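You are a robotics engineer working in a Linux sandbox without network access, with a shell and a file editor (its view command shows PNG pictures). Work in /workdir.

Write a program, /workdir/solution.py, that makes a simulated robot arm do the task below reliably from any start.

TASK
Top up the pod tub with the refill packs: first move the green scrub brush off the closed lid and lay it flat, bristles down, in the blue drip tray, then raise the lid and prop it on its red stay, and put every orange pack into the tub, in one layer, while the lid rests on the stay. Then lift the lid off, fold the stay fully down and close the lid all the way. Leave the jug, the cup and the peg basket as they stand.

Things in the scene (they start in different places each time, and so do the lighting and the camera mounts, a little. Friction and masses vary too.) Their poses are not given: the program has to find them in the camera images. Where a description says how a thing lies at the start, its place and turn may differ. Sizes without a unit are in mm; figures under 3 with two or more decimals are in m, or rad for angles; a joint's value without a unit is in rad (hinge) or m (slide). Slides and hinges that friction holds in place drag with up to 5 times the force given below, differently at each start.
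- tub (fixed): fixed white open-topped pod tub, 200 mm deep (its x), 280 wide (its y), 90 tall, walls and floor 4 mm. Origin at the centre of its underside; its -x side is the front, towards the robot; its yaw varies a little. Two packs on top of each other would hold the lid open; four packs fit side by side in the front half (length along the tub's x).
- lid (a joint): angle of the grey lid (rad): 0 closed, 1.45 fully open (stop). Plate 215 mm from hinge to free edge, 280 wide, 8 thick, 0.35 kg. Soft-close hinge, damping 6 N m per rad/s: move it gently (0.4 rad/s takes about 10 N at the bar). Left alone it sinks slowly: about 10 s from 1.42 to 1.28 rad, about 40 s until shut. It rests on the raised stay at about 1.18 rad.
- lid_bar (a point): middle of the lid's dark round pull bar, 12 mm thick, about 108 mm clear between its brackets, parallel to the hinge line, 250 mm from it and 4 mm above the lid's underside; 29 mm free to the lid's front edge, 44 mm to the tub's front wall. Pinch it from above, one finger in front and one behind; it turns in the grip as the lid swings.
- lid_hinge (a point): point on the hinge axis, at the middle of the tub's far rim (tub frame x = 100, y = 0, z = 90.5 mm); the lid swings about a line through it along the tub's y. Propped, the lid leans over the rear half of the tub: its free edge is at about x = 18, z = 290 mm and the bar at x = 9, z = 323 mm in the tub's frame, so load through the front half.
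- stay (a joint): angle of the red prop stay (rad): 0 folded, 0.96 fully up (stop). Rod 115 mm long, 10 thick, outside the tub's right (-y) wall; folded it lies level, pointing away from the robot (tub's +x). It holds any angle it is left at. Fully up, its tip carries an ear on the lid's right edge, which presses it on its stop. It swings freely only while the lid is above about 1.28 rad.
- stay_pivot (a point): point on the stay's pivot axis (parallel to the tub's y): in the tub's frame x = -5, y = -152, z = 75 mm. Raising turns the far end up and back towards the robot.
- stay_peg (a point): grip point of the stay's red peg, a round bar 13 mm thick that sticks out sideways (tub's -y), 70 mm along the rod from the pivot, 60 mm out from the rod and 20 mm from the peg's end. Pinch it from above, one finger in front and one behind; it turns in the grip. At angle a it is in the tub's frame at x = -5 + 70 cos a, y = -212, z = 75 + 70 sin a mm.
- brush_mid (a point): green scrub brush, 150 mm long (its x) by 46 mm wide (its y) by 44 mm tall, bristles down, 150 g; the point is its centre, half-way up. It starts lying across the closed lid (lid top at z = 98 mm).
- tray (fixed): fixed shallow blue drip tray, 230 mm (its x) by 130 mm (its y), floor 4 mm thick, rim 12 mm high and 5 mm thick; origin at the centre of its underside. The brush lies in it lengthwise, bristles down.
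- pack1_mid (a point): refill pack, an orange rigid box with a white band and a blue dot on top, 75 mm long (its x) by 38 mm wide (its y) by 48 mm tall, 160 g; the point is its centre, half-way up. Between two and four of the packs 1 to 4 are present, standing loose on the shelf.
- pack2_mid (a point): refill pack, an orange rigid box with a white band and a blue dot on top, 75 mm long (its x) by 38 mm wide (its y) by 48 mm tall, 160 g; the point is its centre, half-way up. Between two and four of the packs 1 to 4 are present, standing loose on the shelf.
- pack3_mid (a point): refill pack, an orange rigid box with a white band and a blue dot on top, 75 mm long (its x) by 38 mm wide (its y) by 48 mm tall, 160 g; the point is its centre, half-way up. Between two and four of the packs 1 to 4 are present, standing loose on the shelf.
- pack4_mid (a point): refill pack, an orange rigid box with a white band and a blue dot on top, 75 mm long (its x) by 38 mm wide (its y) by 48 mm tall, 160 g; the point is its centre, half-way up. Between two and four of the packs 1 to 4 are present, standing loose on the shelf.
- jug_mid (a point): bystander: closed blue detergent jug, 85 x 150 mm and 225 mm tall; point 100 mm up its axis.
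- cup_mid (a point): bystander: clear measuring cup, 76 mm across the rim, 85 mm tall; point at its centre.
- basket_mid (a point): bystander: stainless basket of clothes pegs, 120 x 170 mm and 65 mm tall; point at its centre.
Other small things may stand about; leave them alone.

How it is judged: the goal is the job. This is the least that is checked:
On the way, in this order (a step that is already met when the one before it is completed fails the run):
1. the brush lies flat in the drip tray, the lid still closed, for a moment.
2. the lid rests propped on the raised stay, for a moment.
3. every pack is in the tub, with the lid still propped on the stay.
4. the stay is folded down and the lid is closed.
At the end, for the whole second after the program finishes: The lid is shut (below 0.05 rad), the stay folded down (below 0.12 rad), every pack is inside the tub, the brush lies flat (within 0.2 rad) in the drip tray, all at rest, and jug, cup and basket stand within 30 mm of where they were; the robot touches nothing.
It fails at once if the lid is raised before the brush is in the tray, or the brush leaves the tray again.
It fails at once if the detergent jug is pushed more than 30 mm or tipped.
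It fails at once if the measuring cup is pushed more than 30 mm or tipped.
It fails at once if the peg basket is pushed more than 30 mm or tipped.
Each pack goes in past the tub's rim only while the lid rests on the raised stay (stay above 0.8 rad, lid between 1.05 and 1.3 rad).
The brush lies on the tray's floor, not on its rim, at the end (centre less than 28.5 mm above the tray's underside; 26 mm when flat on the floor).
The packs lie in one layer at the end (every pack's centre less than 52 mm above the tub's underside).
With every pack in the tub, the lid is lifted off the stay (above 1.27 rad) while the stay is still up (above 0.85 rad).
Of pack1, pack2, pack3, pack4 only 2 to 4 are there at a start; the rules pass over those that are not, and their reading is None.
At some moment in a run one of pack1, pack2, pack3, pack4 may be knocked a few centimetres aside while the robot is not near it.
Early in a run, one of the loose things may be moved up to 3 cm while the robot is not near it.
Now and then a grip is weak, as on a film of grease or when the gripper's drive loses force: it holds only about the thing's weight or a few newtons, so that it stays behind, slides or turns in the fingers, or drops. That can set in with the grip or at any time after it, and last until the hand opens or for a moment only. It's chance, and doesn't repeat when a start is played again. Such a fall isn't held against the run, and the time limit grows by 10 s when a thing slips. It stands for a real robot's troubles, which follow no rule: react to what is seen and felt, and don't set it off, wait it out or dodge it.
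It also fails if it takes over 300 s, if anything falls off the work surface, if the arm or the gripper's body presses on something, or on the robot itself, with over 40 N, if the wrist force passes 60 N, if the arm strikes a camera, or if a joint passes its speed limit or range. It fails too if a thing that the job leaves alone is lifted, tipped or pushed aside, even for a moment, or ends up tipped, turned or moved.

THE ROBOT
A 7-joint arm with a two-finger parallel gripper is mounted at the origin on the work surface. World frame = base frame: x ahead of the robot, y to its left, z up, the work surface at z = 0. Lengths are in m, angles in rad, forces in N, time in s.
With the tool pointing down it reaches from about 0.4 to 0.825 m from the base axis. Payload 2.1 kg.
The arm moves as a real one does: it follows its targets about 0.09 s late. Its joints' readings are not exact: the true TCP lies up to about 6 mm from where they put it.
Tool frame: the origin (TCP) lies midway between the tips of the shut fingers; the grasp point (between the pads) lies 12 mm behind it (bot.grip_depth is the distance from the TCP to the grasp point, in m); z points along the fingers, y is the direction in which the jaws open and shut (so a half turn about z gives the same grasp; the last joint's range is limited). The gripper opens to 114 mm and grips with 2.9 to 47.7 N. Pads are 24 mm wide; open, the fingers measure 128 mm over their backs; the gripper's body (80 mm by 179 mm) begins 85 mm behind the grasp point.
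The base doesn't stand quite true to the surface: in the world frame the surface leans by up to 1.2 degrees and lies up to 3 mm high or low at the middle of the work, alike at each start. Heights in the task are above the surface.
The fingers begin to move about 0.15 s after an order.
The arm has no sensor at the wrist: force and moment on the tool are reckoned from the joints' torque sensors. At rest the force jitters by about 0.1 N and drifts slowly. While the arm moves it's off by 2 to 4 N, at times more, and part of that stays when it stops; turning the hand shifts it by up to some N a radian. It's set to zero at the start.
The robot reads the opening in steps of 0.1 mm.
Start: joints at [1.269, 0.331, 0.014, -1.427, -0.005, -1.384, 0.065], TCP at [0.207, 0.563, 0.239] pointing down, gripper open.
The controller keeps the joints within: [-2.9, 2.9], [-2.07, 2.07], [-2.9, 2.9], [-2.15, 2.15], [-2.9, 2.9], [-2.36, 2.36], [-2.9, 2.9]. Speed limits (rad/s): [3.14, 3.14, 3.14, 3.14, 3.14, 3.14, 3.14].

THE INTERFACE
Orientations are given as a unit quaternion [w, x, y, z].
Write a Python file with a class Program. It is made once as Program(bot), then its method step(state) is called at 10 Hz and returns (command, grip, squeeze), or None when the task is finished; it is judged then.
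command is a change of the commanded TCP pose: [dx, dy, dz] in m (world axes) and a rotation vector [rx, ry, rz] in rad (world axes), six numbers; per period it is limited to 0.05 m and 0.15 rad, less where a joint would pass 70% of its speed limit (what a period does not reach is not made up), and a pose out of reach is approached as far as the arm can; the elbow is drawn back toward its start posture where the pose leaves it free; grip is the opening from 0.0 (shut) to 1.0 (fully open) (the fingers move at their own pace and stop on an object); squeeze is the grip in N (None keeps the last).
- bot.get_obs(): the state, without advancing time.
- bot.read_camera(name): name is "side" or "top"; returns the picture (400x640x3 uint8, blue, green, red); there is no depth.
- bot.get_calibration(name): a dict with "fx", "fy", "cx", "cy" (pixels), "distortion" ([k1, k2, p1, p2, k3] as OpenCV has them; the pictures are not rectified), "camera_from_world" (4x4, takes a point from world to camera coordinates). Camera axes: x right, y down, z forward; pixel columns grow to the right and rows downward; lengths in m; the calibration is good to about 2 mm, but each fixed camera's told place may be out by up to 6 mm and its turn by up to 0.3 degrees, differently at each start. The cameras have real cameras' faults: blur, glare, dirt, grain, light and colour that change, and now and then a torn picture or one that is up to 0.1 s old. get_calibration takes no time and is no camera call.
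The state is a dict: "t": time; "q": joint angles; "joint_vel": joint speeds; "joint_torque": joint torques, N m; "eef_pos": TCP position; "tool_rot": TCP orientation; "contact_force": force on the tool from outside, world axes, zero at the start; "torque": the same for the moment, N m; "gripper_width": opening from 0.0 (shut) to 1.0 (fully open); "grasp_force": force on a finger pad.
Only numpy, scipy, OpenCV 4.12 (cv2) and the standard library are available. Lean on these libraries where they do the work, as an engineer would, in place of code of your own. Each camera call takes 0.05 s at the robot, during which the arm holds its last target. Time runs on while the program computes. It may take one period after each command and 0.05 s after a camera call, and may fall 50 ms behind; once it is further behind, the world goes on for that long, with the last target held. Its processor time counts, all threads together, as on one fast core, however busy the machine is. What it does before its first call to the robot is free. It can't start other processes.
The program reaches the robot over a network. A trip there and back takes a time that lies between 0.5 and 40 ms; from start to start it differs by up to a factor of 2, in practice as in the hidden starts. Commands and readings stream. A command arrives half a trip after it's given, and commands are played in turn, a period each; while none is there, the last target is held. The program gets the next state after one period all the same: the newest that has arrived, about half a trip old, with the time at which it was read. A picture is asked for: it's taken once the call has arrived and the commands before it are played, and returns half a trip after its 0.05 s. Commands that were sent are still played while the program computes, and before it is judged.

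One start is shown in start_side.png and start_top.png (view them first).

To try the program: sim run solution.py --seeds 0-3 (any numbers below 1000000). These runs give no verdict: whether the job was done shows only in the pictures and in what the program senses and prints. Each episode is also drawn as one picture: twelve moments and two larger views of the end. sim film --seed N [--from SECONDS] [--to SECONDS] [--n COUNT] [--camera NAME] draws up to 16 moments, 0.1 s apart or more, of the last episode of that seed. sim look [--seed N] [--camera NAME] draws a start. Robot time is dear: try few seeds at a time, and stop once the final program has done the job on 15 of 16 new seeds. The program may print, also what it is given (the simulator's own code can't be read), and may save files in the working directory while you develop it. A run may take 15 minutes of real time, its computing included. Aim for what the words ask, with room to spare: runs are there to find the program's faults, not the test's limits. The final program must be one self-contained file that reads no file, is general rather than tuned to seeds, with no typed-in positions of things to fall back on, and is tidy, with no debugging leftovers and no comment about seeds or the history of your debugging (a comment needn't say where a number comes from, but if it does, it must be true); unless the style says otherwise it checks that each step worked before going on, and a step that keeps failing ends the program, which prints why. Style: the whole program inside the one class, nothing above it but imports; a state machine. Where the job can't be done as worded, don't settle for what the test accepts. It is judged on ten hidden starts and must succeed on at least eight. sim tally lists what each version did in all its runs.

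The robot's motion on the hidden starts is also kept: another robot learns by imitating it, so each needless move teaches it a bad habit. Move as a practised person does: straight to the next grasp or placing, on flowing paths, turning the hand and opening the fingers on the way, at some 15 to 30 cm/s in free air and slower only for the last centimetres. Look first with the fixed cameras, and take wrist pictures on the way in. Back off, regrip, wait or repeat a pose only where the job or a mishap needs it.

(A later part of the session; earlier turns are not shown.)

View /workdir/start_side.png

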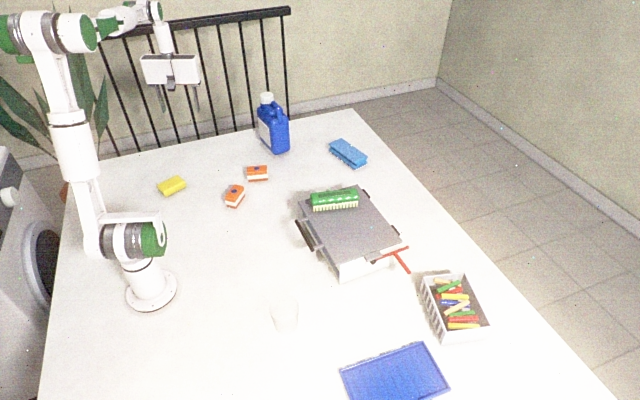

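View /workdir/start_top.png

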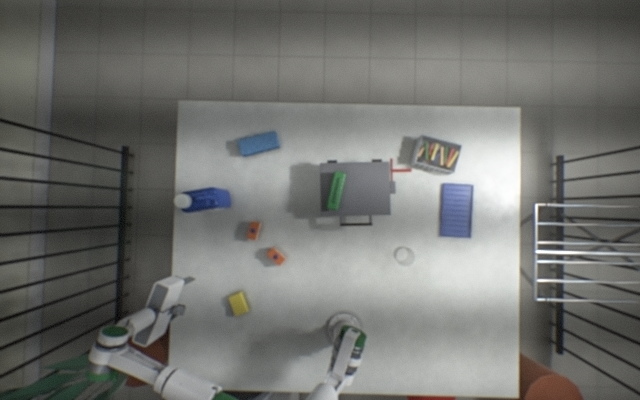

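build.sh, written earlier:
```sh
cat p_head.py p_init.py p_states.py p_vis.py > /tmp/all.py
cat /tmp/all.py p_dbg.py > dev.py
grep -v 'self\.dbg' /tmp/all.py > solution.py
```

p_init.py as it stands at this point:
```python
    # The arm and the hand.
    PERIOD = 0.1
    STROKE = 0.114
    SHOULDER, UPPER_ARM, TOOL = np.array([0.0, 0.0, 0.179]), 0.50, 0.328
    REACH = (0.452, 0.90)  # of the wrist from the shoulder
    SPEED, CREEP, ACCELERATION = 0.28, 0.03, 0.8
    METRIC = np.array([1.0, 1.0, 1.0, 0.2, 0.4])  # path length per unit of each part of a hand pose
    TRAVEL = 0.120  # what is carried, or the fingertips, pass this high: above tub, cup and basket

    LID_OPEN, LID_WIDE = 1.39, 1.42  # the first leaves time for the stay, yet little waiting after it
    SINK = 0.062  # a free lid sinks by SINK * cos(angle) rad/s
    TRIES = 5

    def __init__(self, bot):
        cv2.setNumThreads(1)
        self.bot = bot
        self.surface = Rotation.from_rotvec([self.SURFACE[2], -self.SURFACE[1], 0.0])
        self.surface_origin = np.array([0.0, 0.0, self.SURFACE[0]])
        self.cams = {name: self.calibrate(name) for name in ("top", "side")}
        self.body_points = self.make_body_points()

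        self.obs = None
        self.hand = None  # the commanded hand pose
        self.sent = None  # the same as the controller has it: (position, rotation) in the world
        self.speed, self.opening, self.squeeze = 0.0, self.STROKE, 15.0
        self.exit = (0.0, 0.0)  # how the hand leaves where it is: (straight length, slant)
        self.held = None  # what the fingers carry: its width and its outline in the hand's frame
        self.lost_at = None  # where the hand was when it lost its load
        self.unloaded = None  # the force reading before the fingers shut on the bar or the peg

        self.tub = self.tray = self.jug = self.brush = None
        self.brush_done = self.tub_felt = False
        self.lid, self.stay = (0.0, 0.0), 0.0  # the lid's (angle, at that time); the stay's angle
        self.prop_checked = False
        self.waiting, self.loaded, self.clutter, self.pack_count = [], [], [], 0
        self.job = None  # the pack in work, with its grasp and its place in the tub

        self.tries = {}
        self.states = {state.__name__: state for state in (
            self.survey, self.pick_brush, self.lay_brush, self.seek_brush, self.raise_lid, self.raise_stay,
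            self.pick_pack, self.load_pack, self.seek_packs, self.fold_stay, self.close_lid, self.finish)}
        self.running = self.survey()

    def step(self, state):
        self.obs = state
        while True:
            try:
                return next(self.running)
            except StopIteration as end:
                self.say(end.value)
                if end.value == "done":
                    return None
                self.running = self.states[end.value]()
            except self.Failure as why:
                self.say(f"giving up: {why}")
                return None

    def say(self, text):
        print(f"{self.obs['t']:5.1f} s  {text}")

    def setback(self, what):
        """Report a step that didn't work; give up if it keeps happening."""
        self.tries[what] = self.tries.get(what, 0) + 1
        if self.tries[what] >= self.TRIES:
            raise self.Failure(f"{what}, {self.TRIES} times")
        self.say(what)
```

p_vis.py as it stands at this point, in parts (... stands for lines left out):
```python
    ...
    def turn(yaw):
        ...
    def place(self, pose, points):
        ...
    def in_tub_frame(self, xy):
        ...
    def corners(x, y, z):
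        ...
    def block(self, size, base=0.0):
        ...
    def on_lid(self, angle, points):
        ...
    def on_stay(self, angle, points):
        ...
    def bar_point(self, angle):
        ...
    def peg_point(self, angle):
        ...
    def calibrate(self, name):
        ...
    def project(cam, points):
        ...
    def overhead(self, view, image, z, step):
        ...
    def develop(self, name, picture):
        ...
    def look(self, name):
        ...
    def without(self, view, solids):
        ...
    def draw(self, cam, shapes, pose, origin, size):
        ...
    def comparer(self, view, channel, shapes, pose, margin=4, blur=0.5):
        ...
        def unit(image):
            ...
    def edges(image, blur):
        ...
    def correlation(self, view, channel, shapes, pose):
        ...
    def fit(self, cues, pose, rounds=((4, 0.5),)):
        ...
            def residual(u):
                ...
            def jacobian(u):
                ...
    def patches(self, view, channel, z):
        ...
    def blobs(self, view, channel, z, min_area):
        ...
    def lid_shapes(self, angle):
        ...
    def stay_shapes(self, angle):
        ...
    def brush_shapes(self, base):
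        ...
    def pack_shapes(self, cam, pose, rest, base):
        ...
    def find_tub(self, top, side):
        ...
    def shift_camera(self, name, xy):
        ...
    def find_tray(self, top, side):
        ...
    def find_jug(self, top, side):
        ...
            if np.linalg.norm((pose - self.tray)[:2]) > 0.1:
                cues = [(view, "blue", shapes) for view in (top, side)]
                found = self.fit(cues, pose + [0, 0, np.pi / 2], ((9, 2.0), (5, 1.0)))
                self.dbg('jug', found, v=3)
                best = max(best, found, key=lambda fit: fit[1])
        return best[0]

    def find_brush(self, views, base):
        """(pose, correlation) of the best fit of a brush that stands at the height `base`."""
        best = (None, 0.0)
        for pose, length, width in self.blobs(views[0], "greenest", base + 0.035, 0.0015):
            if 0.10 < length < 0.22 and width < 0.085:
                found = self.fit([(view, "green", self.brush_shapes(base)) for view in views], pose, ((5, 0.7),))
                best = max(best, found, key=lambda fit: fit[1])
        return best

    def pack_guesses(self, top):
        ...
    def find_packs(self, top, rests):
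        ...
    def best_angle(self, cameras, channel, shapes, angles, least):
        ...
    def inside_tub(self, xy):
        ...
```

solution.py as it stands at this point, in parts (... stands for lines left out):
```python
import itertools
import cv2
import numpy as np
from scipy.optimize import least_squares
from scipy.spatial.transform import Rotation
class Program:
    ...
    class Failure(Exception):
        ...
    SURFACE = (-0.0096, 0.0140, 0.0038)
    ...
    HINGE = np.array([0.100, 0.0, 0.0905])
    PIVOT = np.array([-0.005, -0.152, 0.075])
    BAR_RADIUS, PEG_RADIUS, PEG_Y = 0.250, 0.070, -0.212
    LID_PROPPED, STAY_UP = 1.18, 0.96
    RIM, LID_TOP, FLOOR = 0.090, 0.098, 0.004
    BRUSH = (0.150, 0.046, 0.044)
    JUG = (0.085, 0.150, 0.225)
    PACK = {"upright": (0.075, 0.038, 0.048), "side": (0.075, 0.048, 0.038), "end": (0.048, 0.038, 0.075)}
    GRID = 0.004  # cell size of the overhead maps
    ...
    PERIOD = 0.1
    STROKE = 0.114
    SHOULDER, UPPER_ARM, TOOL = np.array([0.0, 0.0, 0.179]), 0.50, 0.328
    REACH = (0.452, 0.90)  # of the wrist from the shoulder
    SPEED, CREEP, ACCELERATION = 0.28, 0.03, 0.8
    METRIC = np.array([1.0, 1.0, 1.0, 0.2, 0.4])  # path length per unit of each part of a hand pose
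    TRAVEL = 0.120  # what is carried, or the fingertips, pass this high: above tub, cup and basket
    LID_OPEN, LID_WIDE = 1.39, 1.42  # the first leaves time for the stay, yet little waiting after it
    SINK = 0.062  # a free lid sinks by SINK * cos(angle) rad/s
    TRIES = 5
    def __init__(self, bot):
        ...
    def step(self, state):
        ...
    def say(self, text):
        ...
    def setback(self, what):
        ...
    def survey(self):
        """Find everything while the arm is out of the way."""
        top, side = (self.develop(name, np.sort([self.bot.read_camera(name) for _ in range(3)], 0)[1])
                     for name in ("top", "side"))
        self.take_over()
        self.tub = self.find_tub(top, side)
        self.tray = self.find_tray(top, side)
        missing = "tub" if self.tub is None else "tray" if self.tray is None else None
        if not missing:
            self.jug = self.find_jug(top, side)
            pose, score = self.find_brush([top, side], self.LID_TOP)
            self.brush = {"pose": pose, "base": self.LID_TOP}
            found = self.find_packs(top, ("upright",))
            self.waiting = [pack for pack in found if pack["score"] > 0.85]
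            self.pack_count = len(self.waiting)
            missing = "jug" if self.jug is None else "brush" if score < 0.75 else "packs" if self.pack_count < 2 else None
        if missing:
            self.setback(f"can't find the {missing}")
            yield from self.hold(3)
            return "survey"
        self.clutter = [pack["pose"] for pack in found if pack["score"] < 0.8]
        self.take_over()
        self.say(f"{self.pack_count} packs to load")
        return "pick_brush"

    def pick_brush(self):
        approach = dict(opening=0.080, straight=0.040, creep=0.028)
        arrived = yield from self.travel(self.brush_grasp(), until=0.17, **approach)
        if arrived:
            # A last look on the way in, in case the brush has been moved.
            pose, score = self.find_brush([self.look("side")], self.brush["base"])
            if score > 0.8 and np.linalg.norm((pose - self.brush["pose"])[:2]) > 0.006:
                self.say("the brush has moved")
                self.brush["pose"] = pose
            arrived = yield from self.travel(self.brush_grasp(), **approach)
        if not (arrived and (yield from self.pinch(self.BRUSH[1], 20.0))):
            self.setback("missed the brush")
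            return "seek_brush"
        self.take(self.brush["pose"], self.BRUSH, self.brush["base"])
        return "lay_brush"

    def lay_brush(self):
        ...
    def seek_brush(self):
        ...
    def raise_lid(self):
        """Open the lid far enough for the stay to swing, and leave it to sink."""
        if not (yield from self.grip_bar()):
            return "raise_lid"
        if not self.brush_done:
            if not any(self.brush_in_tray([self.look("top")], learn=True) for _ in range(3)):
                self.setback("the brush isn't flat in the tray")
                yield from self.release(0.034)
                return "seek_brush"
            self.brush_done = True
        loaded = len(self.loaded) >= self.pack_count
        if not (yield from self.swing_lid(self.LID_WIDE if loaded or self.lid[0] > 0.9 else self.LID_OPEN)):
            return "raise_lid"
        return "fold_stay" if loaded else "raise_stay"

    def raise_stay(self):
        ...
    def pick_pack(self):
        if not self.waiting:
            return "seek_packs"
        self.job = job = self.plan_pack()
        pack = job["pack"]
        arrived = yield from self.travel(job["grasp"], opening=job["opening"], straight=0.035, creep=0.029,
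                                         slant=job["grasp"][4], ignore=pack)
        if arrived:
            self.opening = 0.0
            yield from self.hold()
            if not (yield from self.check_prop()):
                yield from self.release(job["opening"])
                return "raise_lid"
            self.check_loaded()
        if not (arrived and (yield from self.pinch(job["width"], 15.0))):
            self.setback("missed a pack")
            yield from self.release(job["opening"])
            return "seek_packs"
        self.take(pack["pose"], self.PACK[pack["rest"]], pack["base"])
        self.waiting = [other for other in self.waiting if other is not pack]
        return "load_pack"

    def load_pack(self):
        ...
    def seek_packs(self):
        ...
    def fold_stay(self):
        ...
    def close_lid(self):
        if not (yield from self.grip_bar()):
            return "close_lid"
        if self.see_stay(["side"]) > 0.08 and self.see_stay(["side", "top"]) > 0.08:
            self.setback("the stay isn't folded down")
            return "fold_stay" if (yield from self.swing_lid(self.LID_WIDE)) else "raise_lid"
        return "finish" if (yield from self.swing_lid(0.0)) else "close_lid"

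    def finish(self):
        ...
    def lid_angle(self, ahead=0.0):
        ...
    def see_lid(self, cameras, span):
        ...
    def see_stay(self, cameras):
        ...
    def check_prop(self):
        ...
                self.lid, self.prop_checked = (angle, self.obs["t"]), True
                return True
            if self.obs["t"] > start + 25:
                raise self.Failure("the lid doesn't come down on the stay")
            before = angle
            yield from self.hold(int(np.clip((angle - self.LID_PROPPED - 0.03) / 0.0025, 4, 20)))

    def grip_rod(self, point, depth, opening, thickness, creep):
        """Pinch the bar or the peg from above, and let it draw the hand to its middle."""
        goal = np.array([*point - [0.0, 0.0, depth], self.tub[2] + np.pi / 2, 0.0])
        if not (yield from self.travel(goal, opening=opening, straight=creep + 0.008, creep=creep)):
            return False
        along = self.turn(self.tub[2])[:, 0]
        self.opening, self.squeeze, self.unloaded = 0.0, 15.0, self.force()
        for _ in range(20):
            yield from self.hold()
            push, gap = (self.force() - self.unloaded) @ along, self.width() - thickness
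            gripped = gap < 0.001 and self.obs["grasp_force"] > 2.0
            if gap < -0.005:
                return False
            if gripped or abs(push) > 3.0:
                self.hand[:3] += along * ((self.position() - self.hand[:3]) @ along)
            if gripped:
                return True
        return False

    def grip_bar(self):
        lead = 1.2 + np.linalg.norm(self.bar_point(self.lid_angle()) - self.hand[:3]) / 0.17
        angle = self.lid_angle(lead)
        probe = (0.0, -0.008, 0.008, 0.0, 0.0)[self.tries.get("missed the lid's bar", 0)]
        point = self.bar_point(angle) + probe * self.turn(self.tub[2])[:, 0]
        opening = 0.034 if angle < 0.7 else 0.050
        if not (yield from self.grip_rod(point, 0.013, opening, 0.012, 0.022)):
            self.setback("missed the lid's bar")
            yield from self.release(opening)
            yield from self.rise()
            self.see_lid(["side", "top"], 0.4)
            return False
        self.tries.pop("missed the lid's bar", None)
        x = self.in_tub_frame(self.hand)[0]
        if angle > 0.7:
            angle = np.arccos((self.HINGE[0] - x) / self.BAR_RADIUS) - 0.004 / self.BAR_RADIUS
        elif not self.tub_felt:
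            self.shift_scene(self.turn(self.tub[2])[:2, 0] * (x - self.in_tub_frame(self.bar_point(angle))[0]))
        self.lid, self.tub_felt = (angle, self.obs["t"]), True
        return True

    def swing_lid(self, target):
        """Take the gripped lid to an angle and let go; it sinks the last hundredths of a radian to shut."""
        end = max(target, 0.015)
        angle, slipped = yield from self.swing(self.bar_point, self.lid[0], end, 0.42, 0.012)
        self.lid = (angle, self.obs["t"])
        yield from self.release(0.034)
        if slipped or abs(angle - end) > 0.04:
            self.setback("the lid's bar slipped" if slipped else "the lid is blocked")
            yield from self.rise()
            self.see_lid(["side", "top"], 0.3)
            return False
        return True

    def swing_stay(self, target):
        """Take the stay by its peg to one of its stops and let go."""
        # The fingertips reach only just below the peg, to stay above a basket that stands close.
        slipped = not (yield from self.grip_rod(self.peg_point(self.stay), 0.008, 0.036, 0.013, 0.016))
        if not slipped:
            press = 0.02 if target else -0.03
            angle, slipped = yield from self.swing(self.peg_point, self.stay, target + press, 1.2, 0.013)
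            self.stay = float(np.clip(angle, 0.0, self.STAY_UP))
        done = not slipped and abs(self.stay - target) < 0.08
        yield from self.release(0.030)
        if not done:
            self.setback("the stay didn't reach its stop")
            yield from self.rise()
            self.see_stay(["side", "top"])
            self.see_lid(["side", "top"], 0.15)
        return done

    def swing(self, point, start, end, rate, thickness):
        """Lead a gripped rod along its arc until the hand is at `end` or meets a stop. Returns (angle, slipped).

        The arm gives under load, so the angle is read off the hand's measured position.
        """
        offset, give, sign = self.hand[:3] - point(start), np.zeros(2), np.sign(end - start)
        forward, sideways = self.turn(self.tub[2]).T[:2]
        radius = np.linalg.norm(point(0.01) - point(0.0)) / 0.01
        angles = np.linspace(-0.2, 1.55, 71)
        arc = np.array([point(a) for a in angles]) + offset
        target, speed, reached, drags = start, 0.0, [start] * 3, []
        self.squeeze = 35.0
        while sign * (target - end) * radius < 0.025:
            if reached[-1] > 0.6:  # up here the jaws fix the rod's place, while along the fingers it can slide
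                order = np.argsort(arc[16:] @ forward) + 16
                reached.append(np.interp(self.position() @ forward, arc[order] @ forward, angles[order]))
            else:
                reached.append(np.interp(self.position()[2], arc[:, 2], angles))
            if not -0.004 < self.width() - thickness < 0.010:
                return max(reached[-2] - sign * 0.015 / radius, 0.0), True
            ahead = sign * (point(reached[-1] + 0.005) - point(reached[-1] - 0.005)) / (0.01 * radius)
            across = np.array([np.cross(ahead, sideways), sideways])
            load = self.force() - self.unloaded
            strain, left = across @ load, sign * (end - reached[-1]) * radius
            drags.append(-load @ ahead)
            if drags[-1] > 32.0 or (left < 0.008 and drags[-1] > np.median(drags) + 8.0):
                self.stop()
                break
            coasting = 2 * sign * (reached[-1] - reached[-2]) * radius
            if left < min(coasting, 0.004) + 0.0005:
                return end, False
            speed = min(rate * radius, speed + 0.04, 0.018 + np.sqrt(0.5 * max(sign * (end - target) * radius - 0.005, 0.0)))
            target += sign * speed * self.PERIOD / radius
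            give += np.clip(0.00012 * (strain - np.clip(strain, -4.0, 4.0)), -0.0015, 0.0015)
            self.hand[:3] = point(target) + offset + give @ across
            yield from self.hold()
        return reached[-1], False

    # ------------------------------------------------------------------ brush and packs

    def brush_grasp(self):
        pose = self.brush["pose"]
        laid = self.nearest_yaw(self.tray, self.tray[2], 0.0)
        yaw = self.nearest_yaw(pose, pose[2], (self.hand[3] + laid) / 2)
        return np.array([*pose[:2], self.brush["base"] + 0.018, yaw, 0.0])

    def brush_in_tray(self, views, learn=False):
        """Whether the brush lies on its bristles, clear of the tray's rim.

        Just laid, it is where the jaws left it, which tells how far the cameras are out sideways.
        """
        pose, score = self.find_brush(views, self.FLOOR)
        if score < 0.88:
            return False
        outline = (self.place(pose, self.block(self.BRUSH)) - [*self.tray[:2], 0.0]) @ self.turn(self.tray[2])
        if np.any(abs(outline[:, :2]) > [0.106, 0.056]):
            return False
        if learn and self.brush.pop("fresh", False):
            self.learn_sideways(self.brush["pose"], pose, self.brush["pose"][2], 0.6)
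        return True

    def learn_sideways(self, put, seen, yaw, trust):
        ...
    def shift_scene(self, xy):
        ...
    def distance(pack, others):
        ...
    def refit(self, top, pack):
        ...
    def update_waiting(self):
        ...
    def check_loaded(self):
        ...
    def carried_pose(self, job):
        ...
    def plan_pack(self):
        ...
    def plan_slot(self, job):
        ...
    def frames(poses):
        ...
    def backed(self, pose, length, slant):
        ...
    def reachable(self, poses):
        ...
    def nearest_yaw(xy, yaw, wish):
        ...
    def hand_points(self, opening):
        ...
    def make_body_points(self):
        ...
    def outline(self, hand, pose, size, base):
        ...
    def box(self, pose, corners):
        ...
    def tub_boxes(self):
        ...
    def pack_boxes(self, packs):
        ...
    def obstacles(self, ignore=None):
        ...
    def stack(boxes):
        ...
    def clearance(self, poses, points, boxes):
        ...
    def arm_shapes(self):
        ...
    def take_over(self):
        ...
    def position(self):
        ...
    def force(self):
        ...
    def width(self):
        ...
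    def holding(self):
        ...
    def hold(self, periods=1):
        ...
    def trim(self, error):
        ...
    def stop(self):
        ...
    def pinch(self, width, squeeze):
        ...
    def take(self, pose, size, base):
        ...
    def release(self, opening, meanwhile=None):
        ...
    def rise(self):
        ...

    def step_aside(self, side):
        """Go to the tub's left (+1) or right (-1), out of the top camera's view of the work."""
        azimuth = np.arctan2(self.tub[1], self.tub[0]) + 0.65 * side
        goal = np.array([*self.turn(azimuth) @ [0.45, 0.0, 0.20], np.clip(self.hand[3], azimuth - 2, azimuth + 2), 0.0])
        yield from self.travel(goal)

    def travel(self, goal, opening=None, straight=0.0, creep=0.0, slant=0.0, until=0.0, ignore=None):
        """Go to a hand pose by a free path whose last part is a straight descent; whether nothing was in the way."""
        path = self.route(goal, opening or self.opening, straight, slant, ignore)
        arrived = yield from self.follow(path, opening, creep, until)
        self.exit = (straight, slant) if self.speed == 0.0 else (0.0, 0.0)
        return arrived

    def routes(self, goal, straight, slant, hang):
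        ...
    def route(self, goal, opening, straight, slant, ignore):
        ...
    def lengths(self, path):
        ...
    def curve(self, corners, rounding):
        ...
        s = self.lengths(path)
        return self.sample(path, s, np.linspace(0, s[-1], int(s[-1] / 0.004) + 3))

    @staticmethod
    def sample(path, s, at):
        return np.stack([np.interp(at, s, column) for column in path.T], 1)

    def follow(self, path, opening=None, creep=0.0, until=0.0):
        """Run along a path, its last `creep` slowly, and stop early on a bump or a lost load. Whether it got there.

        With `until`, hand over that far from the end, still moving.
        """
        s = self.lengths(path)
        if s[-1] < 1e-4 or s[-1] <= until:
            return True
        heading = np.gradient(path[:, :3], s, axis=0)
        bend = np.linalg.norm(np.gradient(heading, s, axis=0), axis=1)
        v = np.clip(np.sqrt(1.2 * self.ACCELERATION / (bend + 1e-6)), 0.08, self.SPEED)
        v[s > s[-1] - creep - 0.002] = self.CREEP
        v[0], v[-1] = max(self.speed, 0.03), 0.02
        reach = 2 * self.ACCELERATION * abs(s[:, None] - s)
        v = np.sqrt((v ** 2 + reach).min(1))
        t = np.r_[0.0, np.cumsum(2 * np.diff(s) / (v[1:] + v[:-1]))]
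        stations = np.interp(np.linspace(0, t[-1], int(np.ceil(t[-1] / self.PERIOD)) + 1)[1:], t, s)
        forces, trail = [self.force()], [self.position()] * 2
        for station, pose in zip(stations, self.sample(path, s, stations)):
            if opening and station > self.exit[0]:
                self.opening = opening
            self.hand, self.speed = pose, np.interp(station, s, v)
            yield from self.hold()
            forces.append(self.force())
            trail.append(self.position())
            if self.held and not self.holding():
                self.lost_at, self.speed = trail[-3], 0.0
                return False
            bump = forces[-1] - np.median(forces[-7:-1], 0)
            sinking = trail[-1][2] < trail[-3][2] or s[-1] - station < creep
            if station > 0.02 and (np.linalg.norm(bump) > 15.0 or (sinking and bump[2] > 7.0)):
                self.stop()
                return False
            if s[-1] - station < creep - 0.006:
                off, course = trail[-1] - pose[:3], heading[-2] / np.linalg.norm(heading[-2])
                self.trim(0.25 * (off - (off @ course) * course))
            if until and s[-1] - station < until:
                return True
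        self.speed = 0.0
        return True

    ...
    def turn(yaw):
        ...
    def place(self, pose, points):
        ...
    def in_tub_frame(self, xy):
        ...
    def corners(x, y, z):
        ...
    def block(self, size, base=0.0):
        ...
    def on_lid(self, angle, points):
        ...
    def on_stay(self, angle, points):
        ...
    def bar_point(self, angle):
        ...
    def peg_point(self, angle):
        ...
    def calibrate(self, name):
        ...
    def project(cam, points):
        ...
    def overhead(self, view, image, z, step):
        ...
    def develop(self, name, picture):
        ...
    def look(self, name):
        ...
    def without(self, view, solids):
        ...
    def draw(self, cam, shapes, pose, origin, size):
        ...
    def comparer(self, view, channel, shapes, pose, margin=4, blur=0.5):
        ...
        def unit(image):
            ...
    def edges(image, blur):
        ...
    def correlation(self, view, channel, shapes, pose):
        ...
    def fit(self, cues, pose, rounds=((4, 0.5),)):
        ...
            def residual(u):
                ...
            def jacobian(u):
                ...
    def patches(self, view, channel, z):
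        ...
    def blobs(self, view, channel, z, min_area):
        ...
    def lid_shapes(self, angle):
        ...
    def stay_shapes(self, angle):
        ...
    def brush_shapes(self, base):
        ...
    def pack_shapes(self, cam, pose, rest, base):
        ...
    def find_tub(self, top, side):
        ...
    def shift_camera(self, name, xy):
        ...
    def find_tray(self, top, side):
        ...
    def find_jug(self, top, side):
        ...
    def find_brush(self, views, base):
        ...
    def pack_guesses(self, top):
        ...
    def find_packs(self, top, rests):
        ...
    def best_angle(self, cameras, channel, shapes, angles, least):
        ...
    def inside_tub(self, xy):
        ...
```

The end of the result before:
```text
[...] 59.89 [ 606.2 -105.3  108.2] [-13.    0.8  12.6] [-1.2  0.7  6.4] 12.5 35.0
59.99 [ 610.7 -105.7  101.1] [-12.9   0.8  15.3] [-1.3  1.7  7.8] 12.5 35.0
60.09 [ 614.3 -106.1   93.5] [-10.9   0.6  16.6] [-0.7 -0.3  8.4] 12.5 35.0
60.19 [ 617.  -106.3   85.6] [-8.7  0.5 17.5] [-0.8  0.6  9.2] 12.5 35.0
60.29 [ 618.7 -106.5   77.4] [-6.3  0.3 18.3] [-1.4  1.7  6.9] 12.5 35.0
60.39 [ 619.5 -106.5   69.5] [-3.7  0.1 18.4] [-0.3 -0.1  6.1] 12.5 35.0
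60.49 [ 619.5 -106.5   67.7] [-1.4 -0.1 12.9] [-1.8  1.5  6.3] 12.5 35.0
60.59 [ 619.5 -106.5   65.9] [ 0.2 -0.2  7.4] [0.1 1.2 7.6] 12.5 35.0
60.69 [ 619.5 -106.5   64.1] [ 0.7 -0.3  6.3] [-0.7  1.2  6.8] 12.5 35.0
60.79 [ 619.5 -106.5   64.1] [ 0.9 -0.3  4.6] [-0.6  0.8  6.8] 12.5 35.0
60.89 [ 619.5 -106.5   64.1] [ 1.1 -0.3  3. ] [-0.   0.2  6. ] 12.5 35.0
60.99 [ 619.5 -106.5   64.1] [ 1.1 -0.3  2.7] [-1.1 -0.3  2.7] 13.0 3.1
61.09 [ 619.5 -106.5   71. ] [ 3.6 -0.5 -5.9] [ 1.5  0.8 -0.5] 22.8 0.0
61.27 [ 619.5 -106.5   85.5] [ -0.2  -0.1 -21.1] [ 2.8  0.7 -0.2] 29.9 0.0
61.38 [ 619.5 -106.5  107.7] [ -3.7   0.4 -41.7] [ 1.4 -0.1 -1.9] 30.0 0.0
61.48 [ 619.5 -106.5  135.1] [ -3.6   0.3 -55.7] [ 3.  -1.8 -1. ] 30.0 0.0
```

```bash
cd /workdir; cat > ed.py <<'E'
class Ed:
    def __init__(s,f): s.f=f; s.s=open(f).read()
    def rep(s,a,b):
        assert a in s.s,a
        s.s=s.s.replace(a,b); s.save()
    def between(s,a,b,new):
        i=s.s.index(a);j=s.s.index(b,i);s.s=s.s[:i]+new+s.s[j:]; s.save()
    def save(s): open(s.f,'w').write(s.s)
E
python3 - <<'E'
from ed import Ed
e=Ed('p_states.py')
e.between("    def swing_lid(","    # ------------------------------------------------------------------ brush and packs",'''    def swing_lid(self, target):
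        """Take the gripped lid to an angle and let go; whether it got there."""
        # On the way down the bar rolls up the pads, so the hand has to go a little further.
        angle, outcome = yield from self.swing(self.bar_point, self.lid[0], target or -0.015, 0.42, 0.012)
        self.lid = (max(angle, 0.0), self.obs["t"])
        yield from self.release(0.034)
        if outcome == "slipped" or abs(self.lid[0] - target) > 0.03:
            self.setback("the lid's bar slipped" if outcome == "slipped" else "the lid is blocked")
            yield from self.rise()
            self.see_lid(["side", "top"], 0.3)
            return False
        return True

    def swing_stay(self, target):
        """Take the stay by its peg to one of its stops and let go; whether it got there."""
        # The peg rolls 6 mm along the pads: to the tips on the way up, away from them on the way down.
        # Over a basket the fingertips must stay above the rim, which is 10 mm below the folded peg's axis.
        depth = (0.008 if self.crowded and self.stay < 0.15 else 0.016) if target else (0.005 if self.crowded else 0.009)
        outcome = "missed"
        if (yield from self.grip_rod(self.peg_point(self.stay), depth, 0.036, 0.013)):
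            self.dbg('peg felt', self.in_tub_frame(self.hand) - self.in_tub_frame(self.peg_point(self.stay)), 'lid', self.lid_angle())
            end = target + 0.03 if target else -0.07
            angle, outcome = yield from self.swing(self.peg_point, self.stay, end, 1.2, 0.013, overrun=0.010)
            self.dbg('stay', outcome, angle)
            self.stay = float(np.clip(angle, 0.0, self.STAY_UP))
        yield from self.release(0.030)
        if outcome == "stopped" and abs(self.stay - target) < 0.05:
            self.stay = target
            return True
        yield from self.rise()
        if abs(self.see_stay(["side", "top"]) - target) < 0.06:
            return True
        self.setback("the stay didn't reach its stop")
        self.see_lid(["side", "top"], 0.15)
        return False

    def swing(self, point, start, end, rate, thickness, overrun=0.0):
        """Lead a gripped rod along its arc to `end`, then up to `overrun` further to feel for a stop.

        The arm gives under load, so the angle is read off the hand's measured position.
        Returns the angle and how it ended: "arrived", "stopped" or "slipped".
        """
        offset, give, sign = self.hand[:3] - point(start), np.zeros(2), np.sign(end - start)
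        forward, sideways = self.turn(self.tub[2]).T[:2]
        radius = np.linalg.norm(point(0.01) - point(0.0)) / 0.01
        angles = np.linspace(-0.3, 1.55, 75)
        arc = np.array([point(a) for a in angles]) + offset
        steep = angles > 0.2
        ahead_of_base = arc[steep] @ forward
        target, speed, reached, drags = start, 0.0, [start], []
        self.squeeze = 35.0
        while sign * (target - end) * radius < 0.025:
            if reached[-1] > 0.6:  # up here the jaws fix the rod's place, while along the fingers it can slide
                order = np.argsort(ahead_of_base)
                reached.append(np.interp(self.position() @ forward, ahead_of_base[order], angles[steep][order]))
            else:
                reached.append(np.interp(self.position()[2], arc[:, 2], angles))
            if not -0.004 < self.width() - thickness < 0.010:
                return max(reached[-2] - max(sign, 0) * 0.020 / radius, 0.0), "slipped"
            ahead = sign * (point(reached[-1] + 0.005) - point(reached[-1] - 0.005)) / (0.01 * radius)
            across = np.array([np.cross(ahead, sideways), sideways])
            load = self.force() - self.unloaded
            strain, left = across @ load, sign * (end - reached[-1]) * radius
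            drags.append(-load @ ahead)
            self.dbg('   swing', round(target, 3), round(reached[-1], 3), round(drags[-1], 1), strain.round(1), (give * 1000).round(1), round(self.width() * 1000, 1), round(self.obs["grasp_force"], 1), v=2)
            running = np.median(drags[3:]) if len(drags) > 5 else 14.0
            if drags[-1] > 32.0 or (left < 0.010 and drags[-1] > running + 4.5):
                self.stop()
                return reached[-1], "stopped"
            coasting = 2 * sign * (reached[-1] - reached[-2]) * radius
            if left + overrun < min(coasting, 0.008) + 0.0005:
                return end, "arrived"
            to_go = max(sign * (end - target) * radius - 0.004, 0.0)
            speed = min(rate * radius, speed + 0.04, 0.02 + np.sqrt(0.5 * to_go))
            target += sign * speed * self.PERIOD / radius
            give += np.clip(0.00012 * (strain - np.clip(strain, -4.0, 4.0)), -0.0015, 0.0015)
            self.hand[:3] = point(target) + offset + give @ across
            yield from self.hold()
        self.stop()
        return reached[-1], "stopped"

''')
e.rep("def grip_rod(self, point, depth, opening, thickness, creep):","def grip_rod(self, point, depth, opening, thickness):")
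e.rep("        if not (yield from self.travel(goal, opening=opening, straight=creep + 0.008, creep=creep)):","        creep = depth + 0.008\n        if not (yield from self.travel(goal, opening, straight=creep + 0.008, creep=creep, shut=True)):")
e.rep("self.opening, self.squeeze, self.unloaded = 0.0, 15.0, self.force()","self.squeeze, self.unloaded = 15.0, self.force()")
e.rep("def grip_bar(self):\n",'def grip_bar(self, depth):\n        """Pinch the lid\'s bar, `depth` up the fingers, and take its place from the hand; whether it is gripped."""\n')
e.rep("self.grip_rod(point, 0.013, opening, 0.012, 0.022)","self.grip_rod(point, depth, opening, 0.012)")
e.rep('''sink."""
        if not (yield from self.grip_bar()):''','''sink."""
        if not (yield from self.grip_bar(0.017)):''')
e.rep("self.grip_bar())","self.grip_bar(0.012))")
e.rep("until=0.0, ignore=None):","until=0.0, shut=False, ignore=None):")
e.rep("self.follow(path, opening, creep, until)","self.follow(path, opening, creep, until, shut)")
e.rep("def follow(self, path, opening=None, creep=0.0, until=0.0):","def follow(self, path, opening=None, creep=0.0, until=0.0, shut=False):")
e.rep("still moving.\n","still moving. With `shut`, start the fingers on arriving.\n")
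e.rep('''            if opening and station > self.exit[0]:
                self.opening = opening
''','''            if shut and station == stations[-1]:
                self.opening, self.squeeze = 0.0, 15.0
            elif opening and station > self.exit[0]:
                self.opening = opening
''')
e.rep("arrived = yield from self.travel(self.brush_grasp(), **approach)","arrived = yield from self.travel(self.brush_grasp(), shut=True, **approach)")
e.rep('''slant=job["grasp"][4], ignore=pack)
        if arrived:
            self.opening = 0.0
            yield from self.hold()
            if not (yield from self.check_prop()):
                yield from self.release(job["opening"])
                return "raise_lid"
''','''slant=job["grasp"][4], shut=self.prop_checked, ignore=pack)
        if arrived:
            if not (yield from self.check_prop()):
                return "raise_lid"
''')
e.rep('''self.brush["pose"][2], 0.6)''','''self.brush["pose"][2], 0.8)''')
e.rep("        self.clutter = [pack","        self.crowded = self.something_by_peg(top)\n        self.clutter = [pack")
e=Ed('p_init.py')
e.rep("self.brush_done = self.tub_felt = False","self.brush_done = self.tub_felt = False\n        self.crowded = False  # whether something stands where the fingers go down beside the peg")
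e.rep("1.39, 1.42","1.38, 1.42");e.rep("SINK = 0.062","SINK = 0.058")
e=Ed('p_vis.py')
e.rep("    def find_brush(",'''    def something_by_peg(self, top):
        """Whether the surface just behind the folded peg is anything but plain."""
        spots = self.corners(np.linspace(0.084, 0.116, 9), np.linspace(-0.236, -0.188, 13), [0.06])
        uv = self.project(top["cam"], self.place(self.tub, spots)).astype(np.float32)
        shade = cv2.remap(cv2.blur(top["dark"], (2, 2)), uv[None], None, cv2.INTER_LINEAR)
        self.dbg('by peg', shade.std() / -shade.mean())
        return shade.std() > -0.045 * shade.mean()

    def find_brush(''')
E
sh build.sh; python3 -c "
exec(open('tplan.py').read().split('for i in')[0])
for i in range(12):
    d=load(i);p=dev.Program(B(d));p.obs=d['st'];L=[];p.say=lambda t:0
    p.dbg=lambda *a,v=0:L.append(a)
    list(p.survey());print(i,[a[1] for a in L if a[0]=='by peg'])
"
```

```text
0 [np.float32(0.0831463)]
1 [np.float32(0.007179271)]
2 [np.float32(0.067531824)]
3 [np.float32(0.0038467885)]
4 [np.float32(0.006948815)]
5 [np.float32(0.0033768655)]
6 [np.float32(0.044804372)]
7 [np.float32(0.0032345343)]
8 [np.float32(0.00916202)]
9 [np.float32(0.09505618)]
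10 [np.float32(0.12019027)]
11 [np.float32(0.0362402)]
```

```bash
cd /workdir; python3 - <<'E'
from ed import Ed
e=Ed('p_vis.py')
e.between("    def something_by_peg","    def find_brush(",'''    def basket_by_peg(self, top):
        """Whether the basket's coloured pegs show close behind the stay's folded peg."""
        spots = self.corners(np.linspace(0.088, 0.140, 14), np.linspace(-0.270, -0.175, 24), [0.05])
        uv = self.project(top["cam"], self.place(self.tub, spots)).astype(np.float32)
        colour = cv2.blur(np.maximum(top["green"], -top["blue"]), (3, 3))
        colour = cv2.remap(colour, uv[None], None, cv2.INTER_LINEAR)
        self.dbg('by peg', np.percentile(colour, 97) - colour.min())
        return np.percentile(colour, 97) - colour.min() > 0.10

''')
e=Ed('p_states.py');e.rep("something_by_peg","basket_by_peg")
e=Ed('p_init.py');e.rep("whether something stands","whether the basket stands")
E
sh build.sh; python3 -c "
exec(open('tplan.py').read().split('for i in')[0])
for i in range(12):
    d=load(i);p=dev.Program(B(d));p.obs=d['st'];L=[];p.say=lambda t:0
    p.dbg=lambda *a,v=0:L.append(a)
    list(p.survey());print(i,[a[1] for a in L if a[0]=='by peg'])
"; cat > f.sh <<'E'
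sed 's/np.float64//g;s/array//g' | grep -v -e refit -e ' tub \[' -e 'brush check' -e 'loaded \[' -e ' s  pick_pack' -e ' s  load_pack' -e printed: -e 'by peg' | sed 's/peaks (.*limit)//'
E
sim run dev.py --seeds 7-10 | sh f.sh
```

```text
0 [np.float32(0.01924401)]
1 [np.float32(0.005920391)]
2 [np.float32(0.025718603)]
3 [np.float32(0.009024117)]
4 [np.float32(0.006664038)]
5 [np.float32(0.021607436)]
6 [np.float32(0.038307633)]
7 [np.float32(0.0078286715)]
8 [np.float32(0.021539679)]
9 [np.float32(0.04208127)]
10 [np.float32(0.26231986)]
11 [np.float32(0.030727878)]
seed 7: ran (62.8 s, 0.29 s of it while the program computed)
  : {'wrist_N': 24.72, 'joint_speed': 0.51}
      0.7 s  3 packs to load
      0.7 s  pick_brush
      4.5 s  lay_brush
      8.1 s  raise_lid
           bar felt 0.0000 0.0027
           sideways -0.0054 [0.108 0.994] along -0.0075
     15.6 s  raise_stay
           peg felt [-0.003  0.   ] lid 1.3320
           stay stopped 0.9617
           see stay ['side'] 0.9340 expected 0.9600
           see lid ['side'] 1.2817 expected 1.2467
           see lid ['side'] 1.2470 expected 1.2440
           see lid ['side'] 1.2206 expected 1.2187
           see lid ['side'] 1.2124 expected 1.2110
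           bump [-3.113  0.253  7.97 ] [0.528 0.079 0.033] 0.0024
           sideways 0.0170 [0.051 0.999] along 0.0128
           sideways 0.0004 [0.051 0.999] along -0.0031
     44.8 s  raise_lid
           bar felt 1.1800 -0.0005
     49.1 s  fold_stay
           peg felt [-0.003  0.   ] lid 1.3873
           stay stopped -0.1031
           see lid ['top'] 1.3664 expected 1.3672
     54.0 s  close_lid
           bar felt 1.3243 0.0033
           see stay ['side'] -0.0084 expected 0.0000
     61.0 s  finish
           see lid ['side'] 0.0069 expected 0.0000
     61.4 s  done
    data/run_19759335.pkl
seed 8: ran (57.72 s, 0.43 s of it while the program computed)
  : {'wrist_N': 24.58, 'joint_speed': 0.47}
      0.7 s  2 packs to load
      0.7 s  pick_brush
      4.9 s  lay_brush
      8.3 s  raise_lid
           bar felt 0.0000 -0.0000
           sideways 0.0026 [0.119 0.993] along -0.0030
     15.8 s  raise_stay
           peg felt [-0.002 -0.   ] lid 1.3320
           stay stopped 0.9612
     21.1 s  a pack has moved
           see stay ['side'] 0.9369 expected 0.9600
           see lid ['side'] 1.2674 expected 1.2362
           see lid ['side'] 1.2316 expected 1.2278
           see lid ['side'] 1.2158 expected 1.2143
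           see lid ['side'] 1.2067 expected 1.2059
           sideways -0.0013 [-0.056  0.998] along 0.0003
     39.2 s  raise_lid
           bar felt 1.1800 -0.0008
     43.6 s  fold_stay
           peg felt [-0.003  0.   ] lid 1.3873
           stay stopped -0.1019
           see lid ['top'] 1.3881 expected 1.3672
     48.5 s  close_lid
           bar felt 1.3504 0.0013
           see stay ['side'] -0.0093 expected 0.0000
     55.9 s  finish
           see lid ['side'] 0.0003 expected 0.0000
     56.3 s  done
    data/run_19740347.pkl
seed 9: ran (74.94 s, 0.55 s of it while the program computed)
  : {'wrist_N': 26.25, 'joint_speed': 0.49}
      0.7 s  4 packs to load
      0.7 s  pick_brush
      4.9 s  lay_brush
      8.2 s  raise_lid
           bar felt 0.0000 -0.0030
           sideways -0.0069 [0.215 0.977] along -0.0007
     15.5 s  raise_stay
           peg felt [0.001 0.   ] lid 1.3320
           stay stopped 0.9603
           see stay ['side'] 0.9354 expected 0.9600
           see lid ['side'] 1.2620 expected 1.2337
           see lid ['side'] 1.2256 expected 1.2221
           see lid ['side'] 1.2140 expected 1.2121
           sideways -0.0021 [-0.052  0.999] along 0.0025
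           sideways -0.0012 [-0.052  0.999] along -0.0026
           bump [-13.544   1.793  22.277] [0.561 0.073 0.074] 0.0271
     44.2 s  a pack caught on something on its way in
           bump [  3.496  -2.712 -16.465] [0.557 0.073 0.076] 0.1350
     44.4 s  a pack caught on something on its way in
           bump [-2.965 -0.33  21.606] [0.6   0.051 0.065] 0.0155
     47.0 s  a pack caught on something on its way in
           bump [ -0.845   1.22  -18.076] [0.597 0.051 0.068] 0.4806
     47.3 s  a pack caught on something on its way in
           bump [ 2.608  1.344 10.537] [0.616 0.044 0.052] 0.0111
           sideways -0.0057 [-0.052  0.999] along 0.0176
           bump [-6.878 -0.18  14.041] [0.564 0.113 0.05 ] 0.0108
     56.5 s  raise_lid
           bar felt 1.1800 0.0009
     60.8 s  fold_stay
           peg felt [-0.001 -0.   ] lid 1.3873
           stay stopped -0.1071
           see lid ['top'] 1.3629 expected 1.3661
     65.8 s  close_lid
           bar felt 1.3202 0.0026
           see stay ['side'] -0.0119 expected 0.0000
     73.1 s  finish
           see lid ['side'] 0.0070 expected 0.0000
     73.5 s  done
    data/run_19789685.pkl
seed 10: ran (58.02 s, 0.44 s of it while the program computed)
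  : {'wrist_N': 19.01, 'joint_speed': 0.46}
      0.7 s  2 packs to load
      0.7 s  pick_brush
      5.2 s  lay_brush
      8.7 s  raise_lid
           bar felt 0.0000 -0.0006
           sideways -0.0086 [0.083 0.997] along 0.0044
     15.6 s  raise_stay
           peg felt [-0.001  0.   ] lid 1.3361
           stay stopped 0.9654
     20.6 s  a pack has moved
           see stay ['side'] 0.9259 expected 0.9600
           see lid ['side'] 1.2690 expected 1.2319
           see lid ['side'] 1.2322 expected 1.2295
           see lid ['side'] 1.2165 expected 1.2148
           see lid ['side'] 1.2078 expected 1.2068
           sideways 0.0001 [0.072 0.997] along 0.0011
     39.7 s  raise_lid
           bar felt 1.1800 -0.0003
     44.1 s  fold_stay
           peg felt [-0.002  0.   ] lid 1.3884
           stay stopped -0.0806
           see lid ['top'] 1.3852 expected 1.3696
     48.8 s  close_lid
           bar felt 1.3472 0.0016
           see stay ['side'] 0.0248 expected 0.0000
     56.2 s  finish
           see lid ['side'] 0.0028 expected 0.0000
     56.6 s  done
    data/run_19743788.pkl
seed 7 drawn, picture: /workdir/pics/film_21_7.png
seed 8 drawn, picture: /workdir/pics/film_21_8.png
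seed 9 drawn, picture: /workdir/pics/film_21_9.png
seed 10 drawn, picture: /workdir/pics/film_21_10.png
4 run
```

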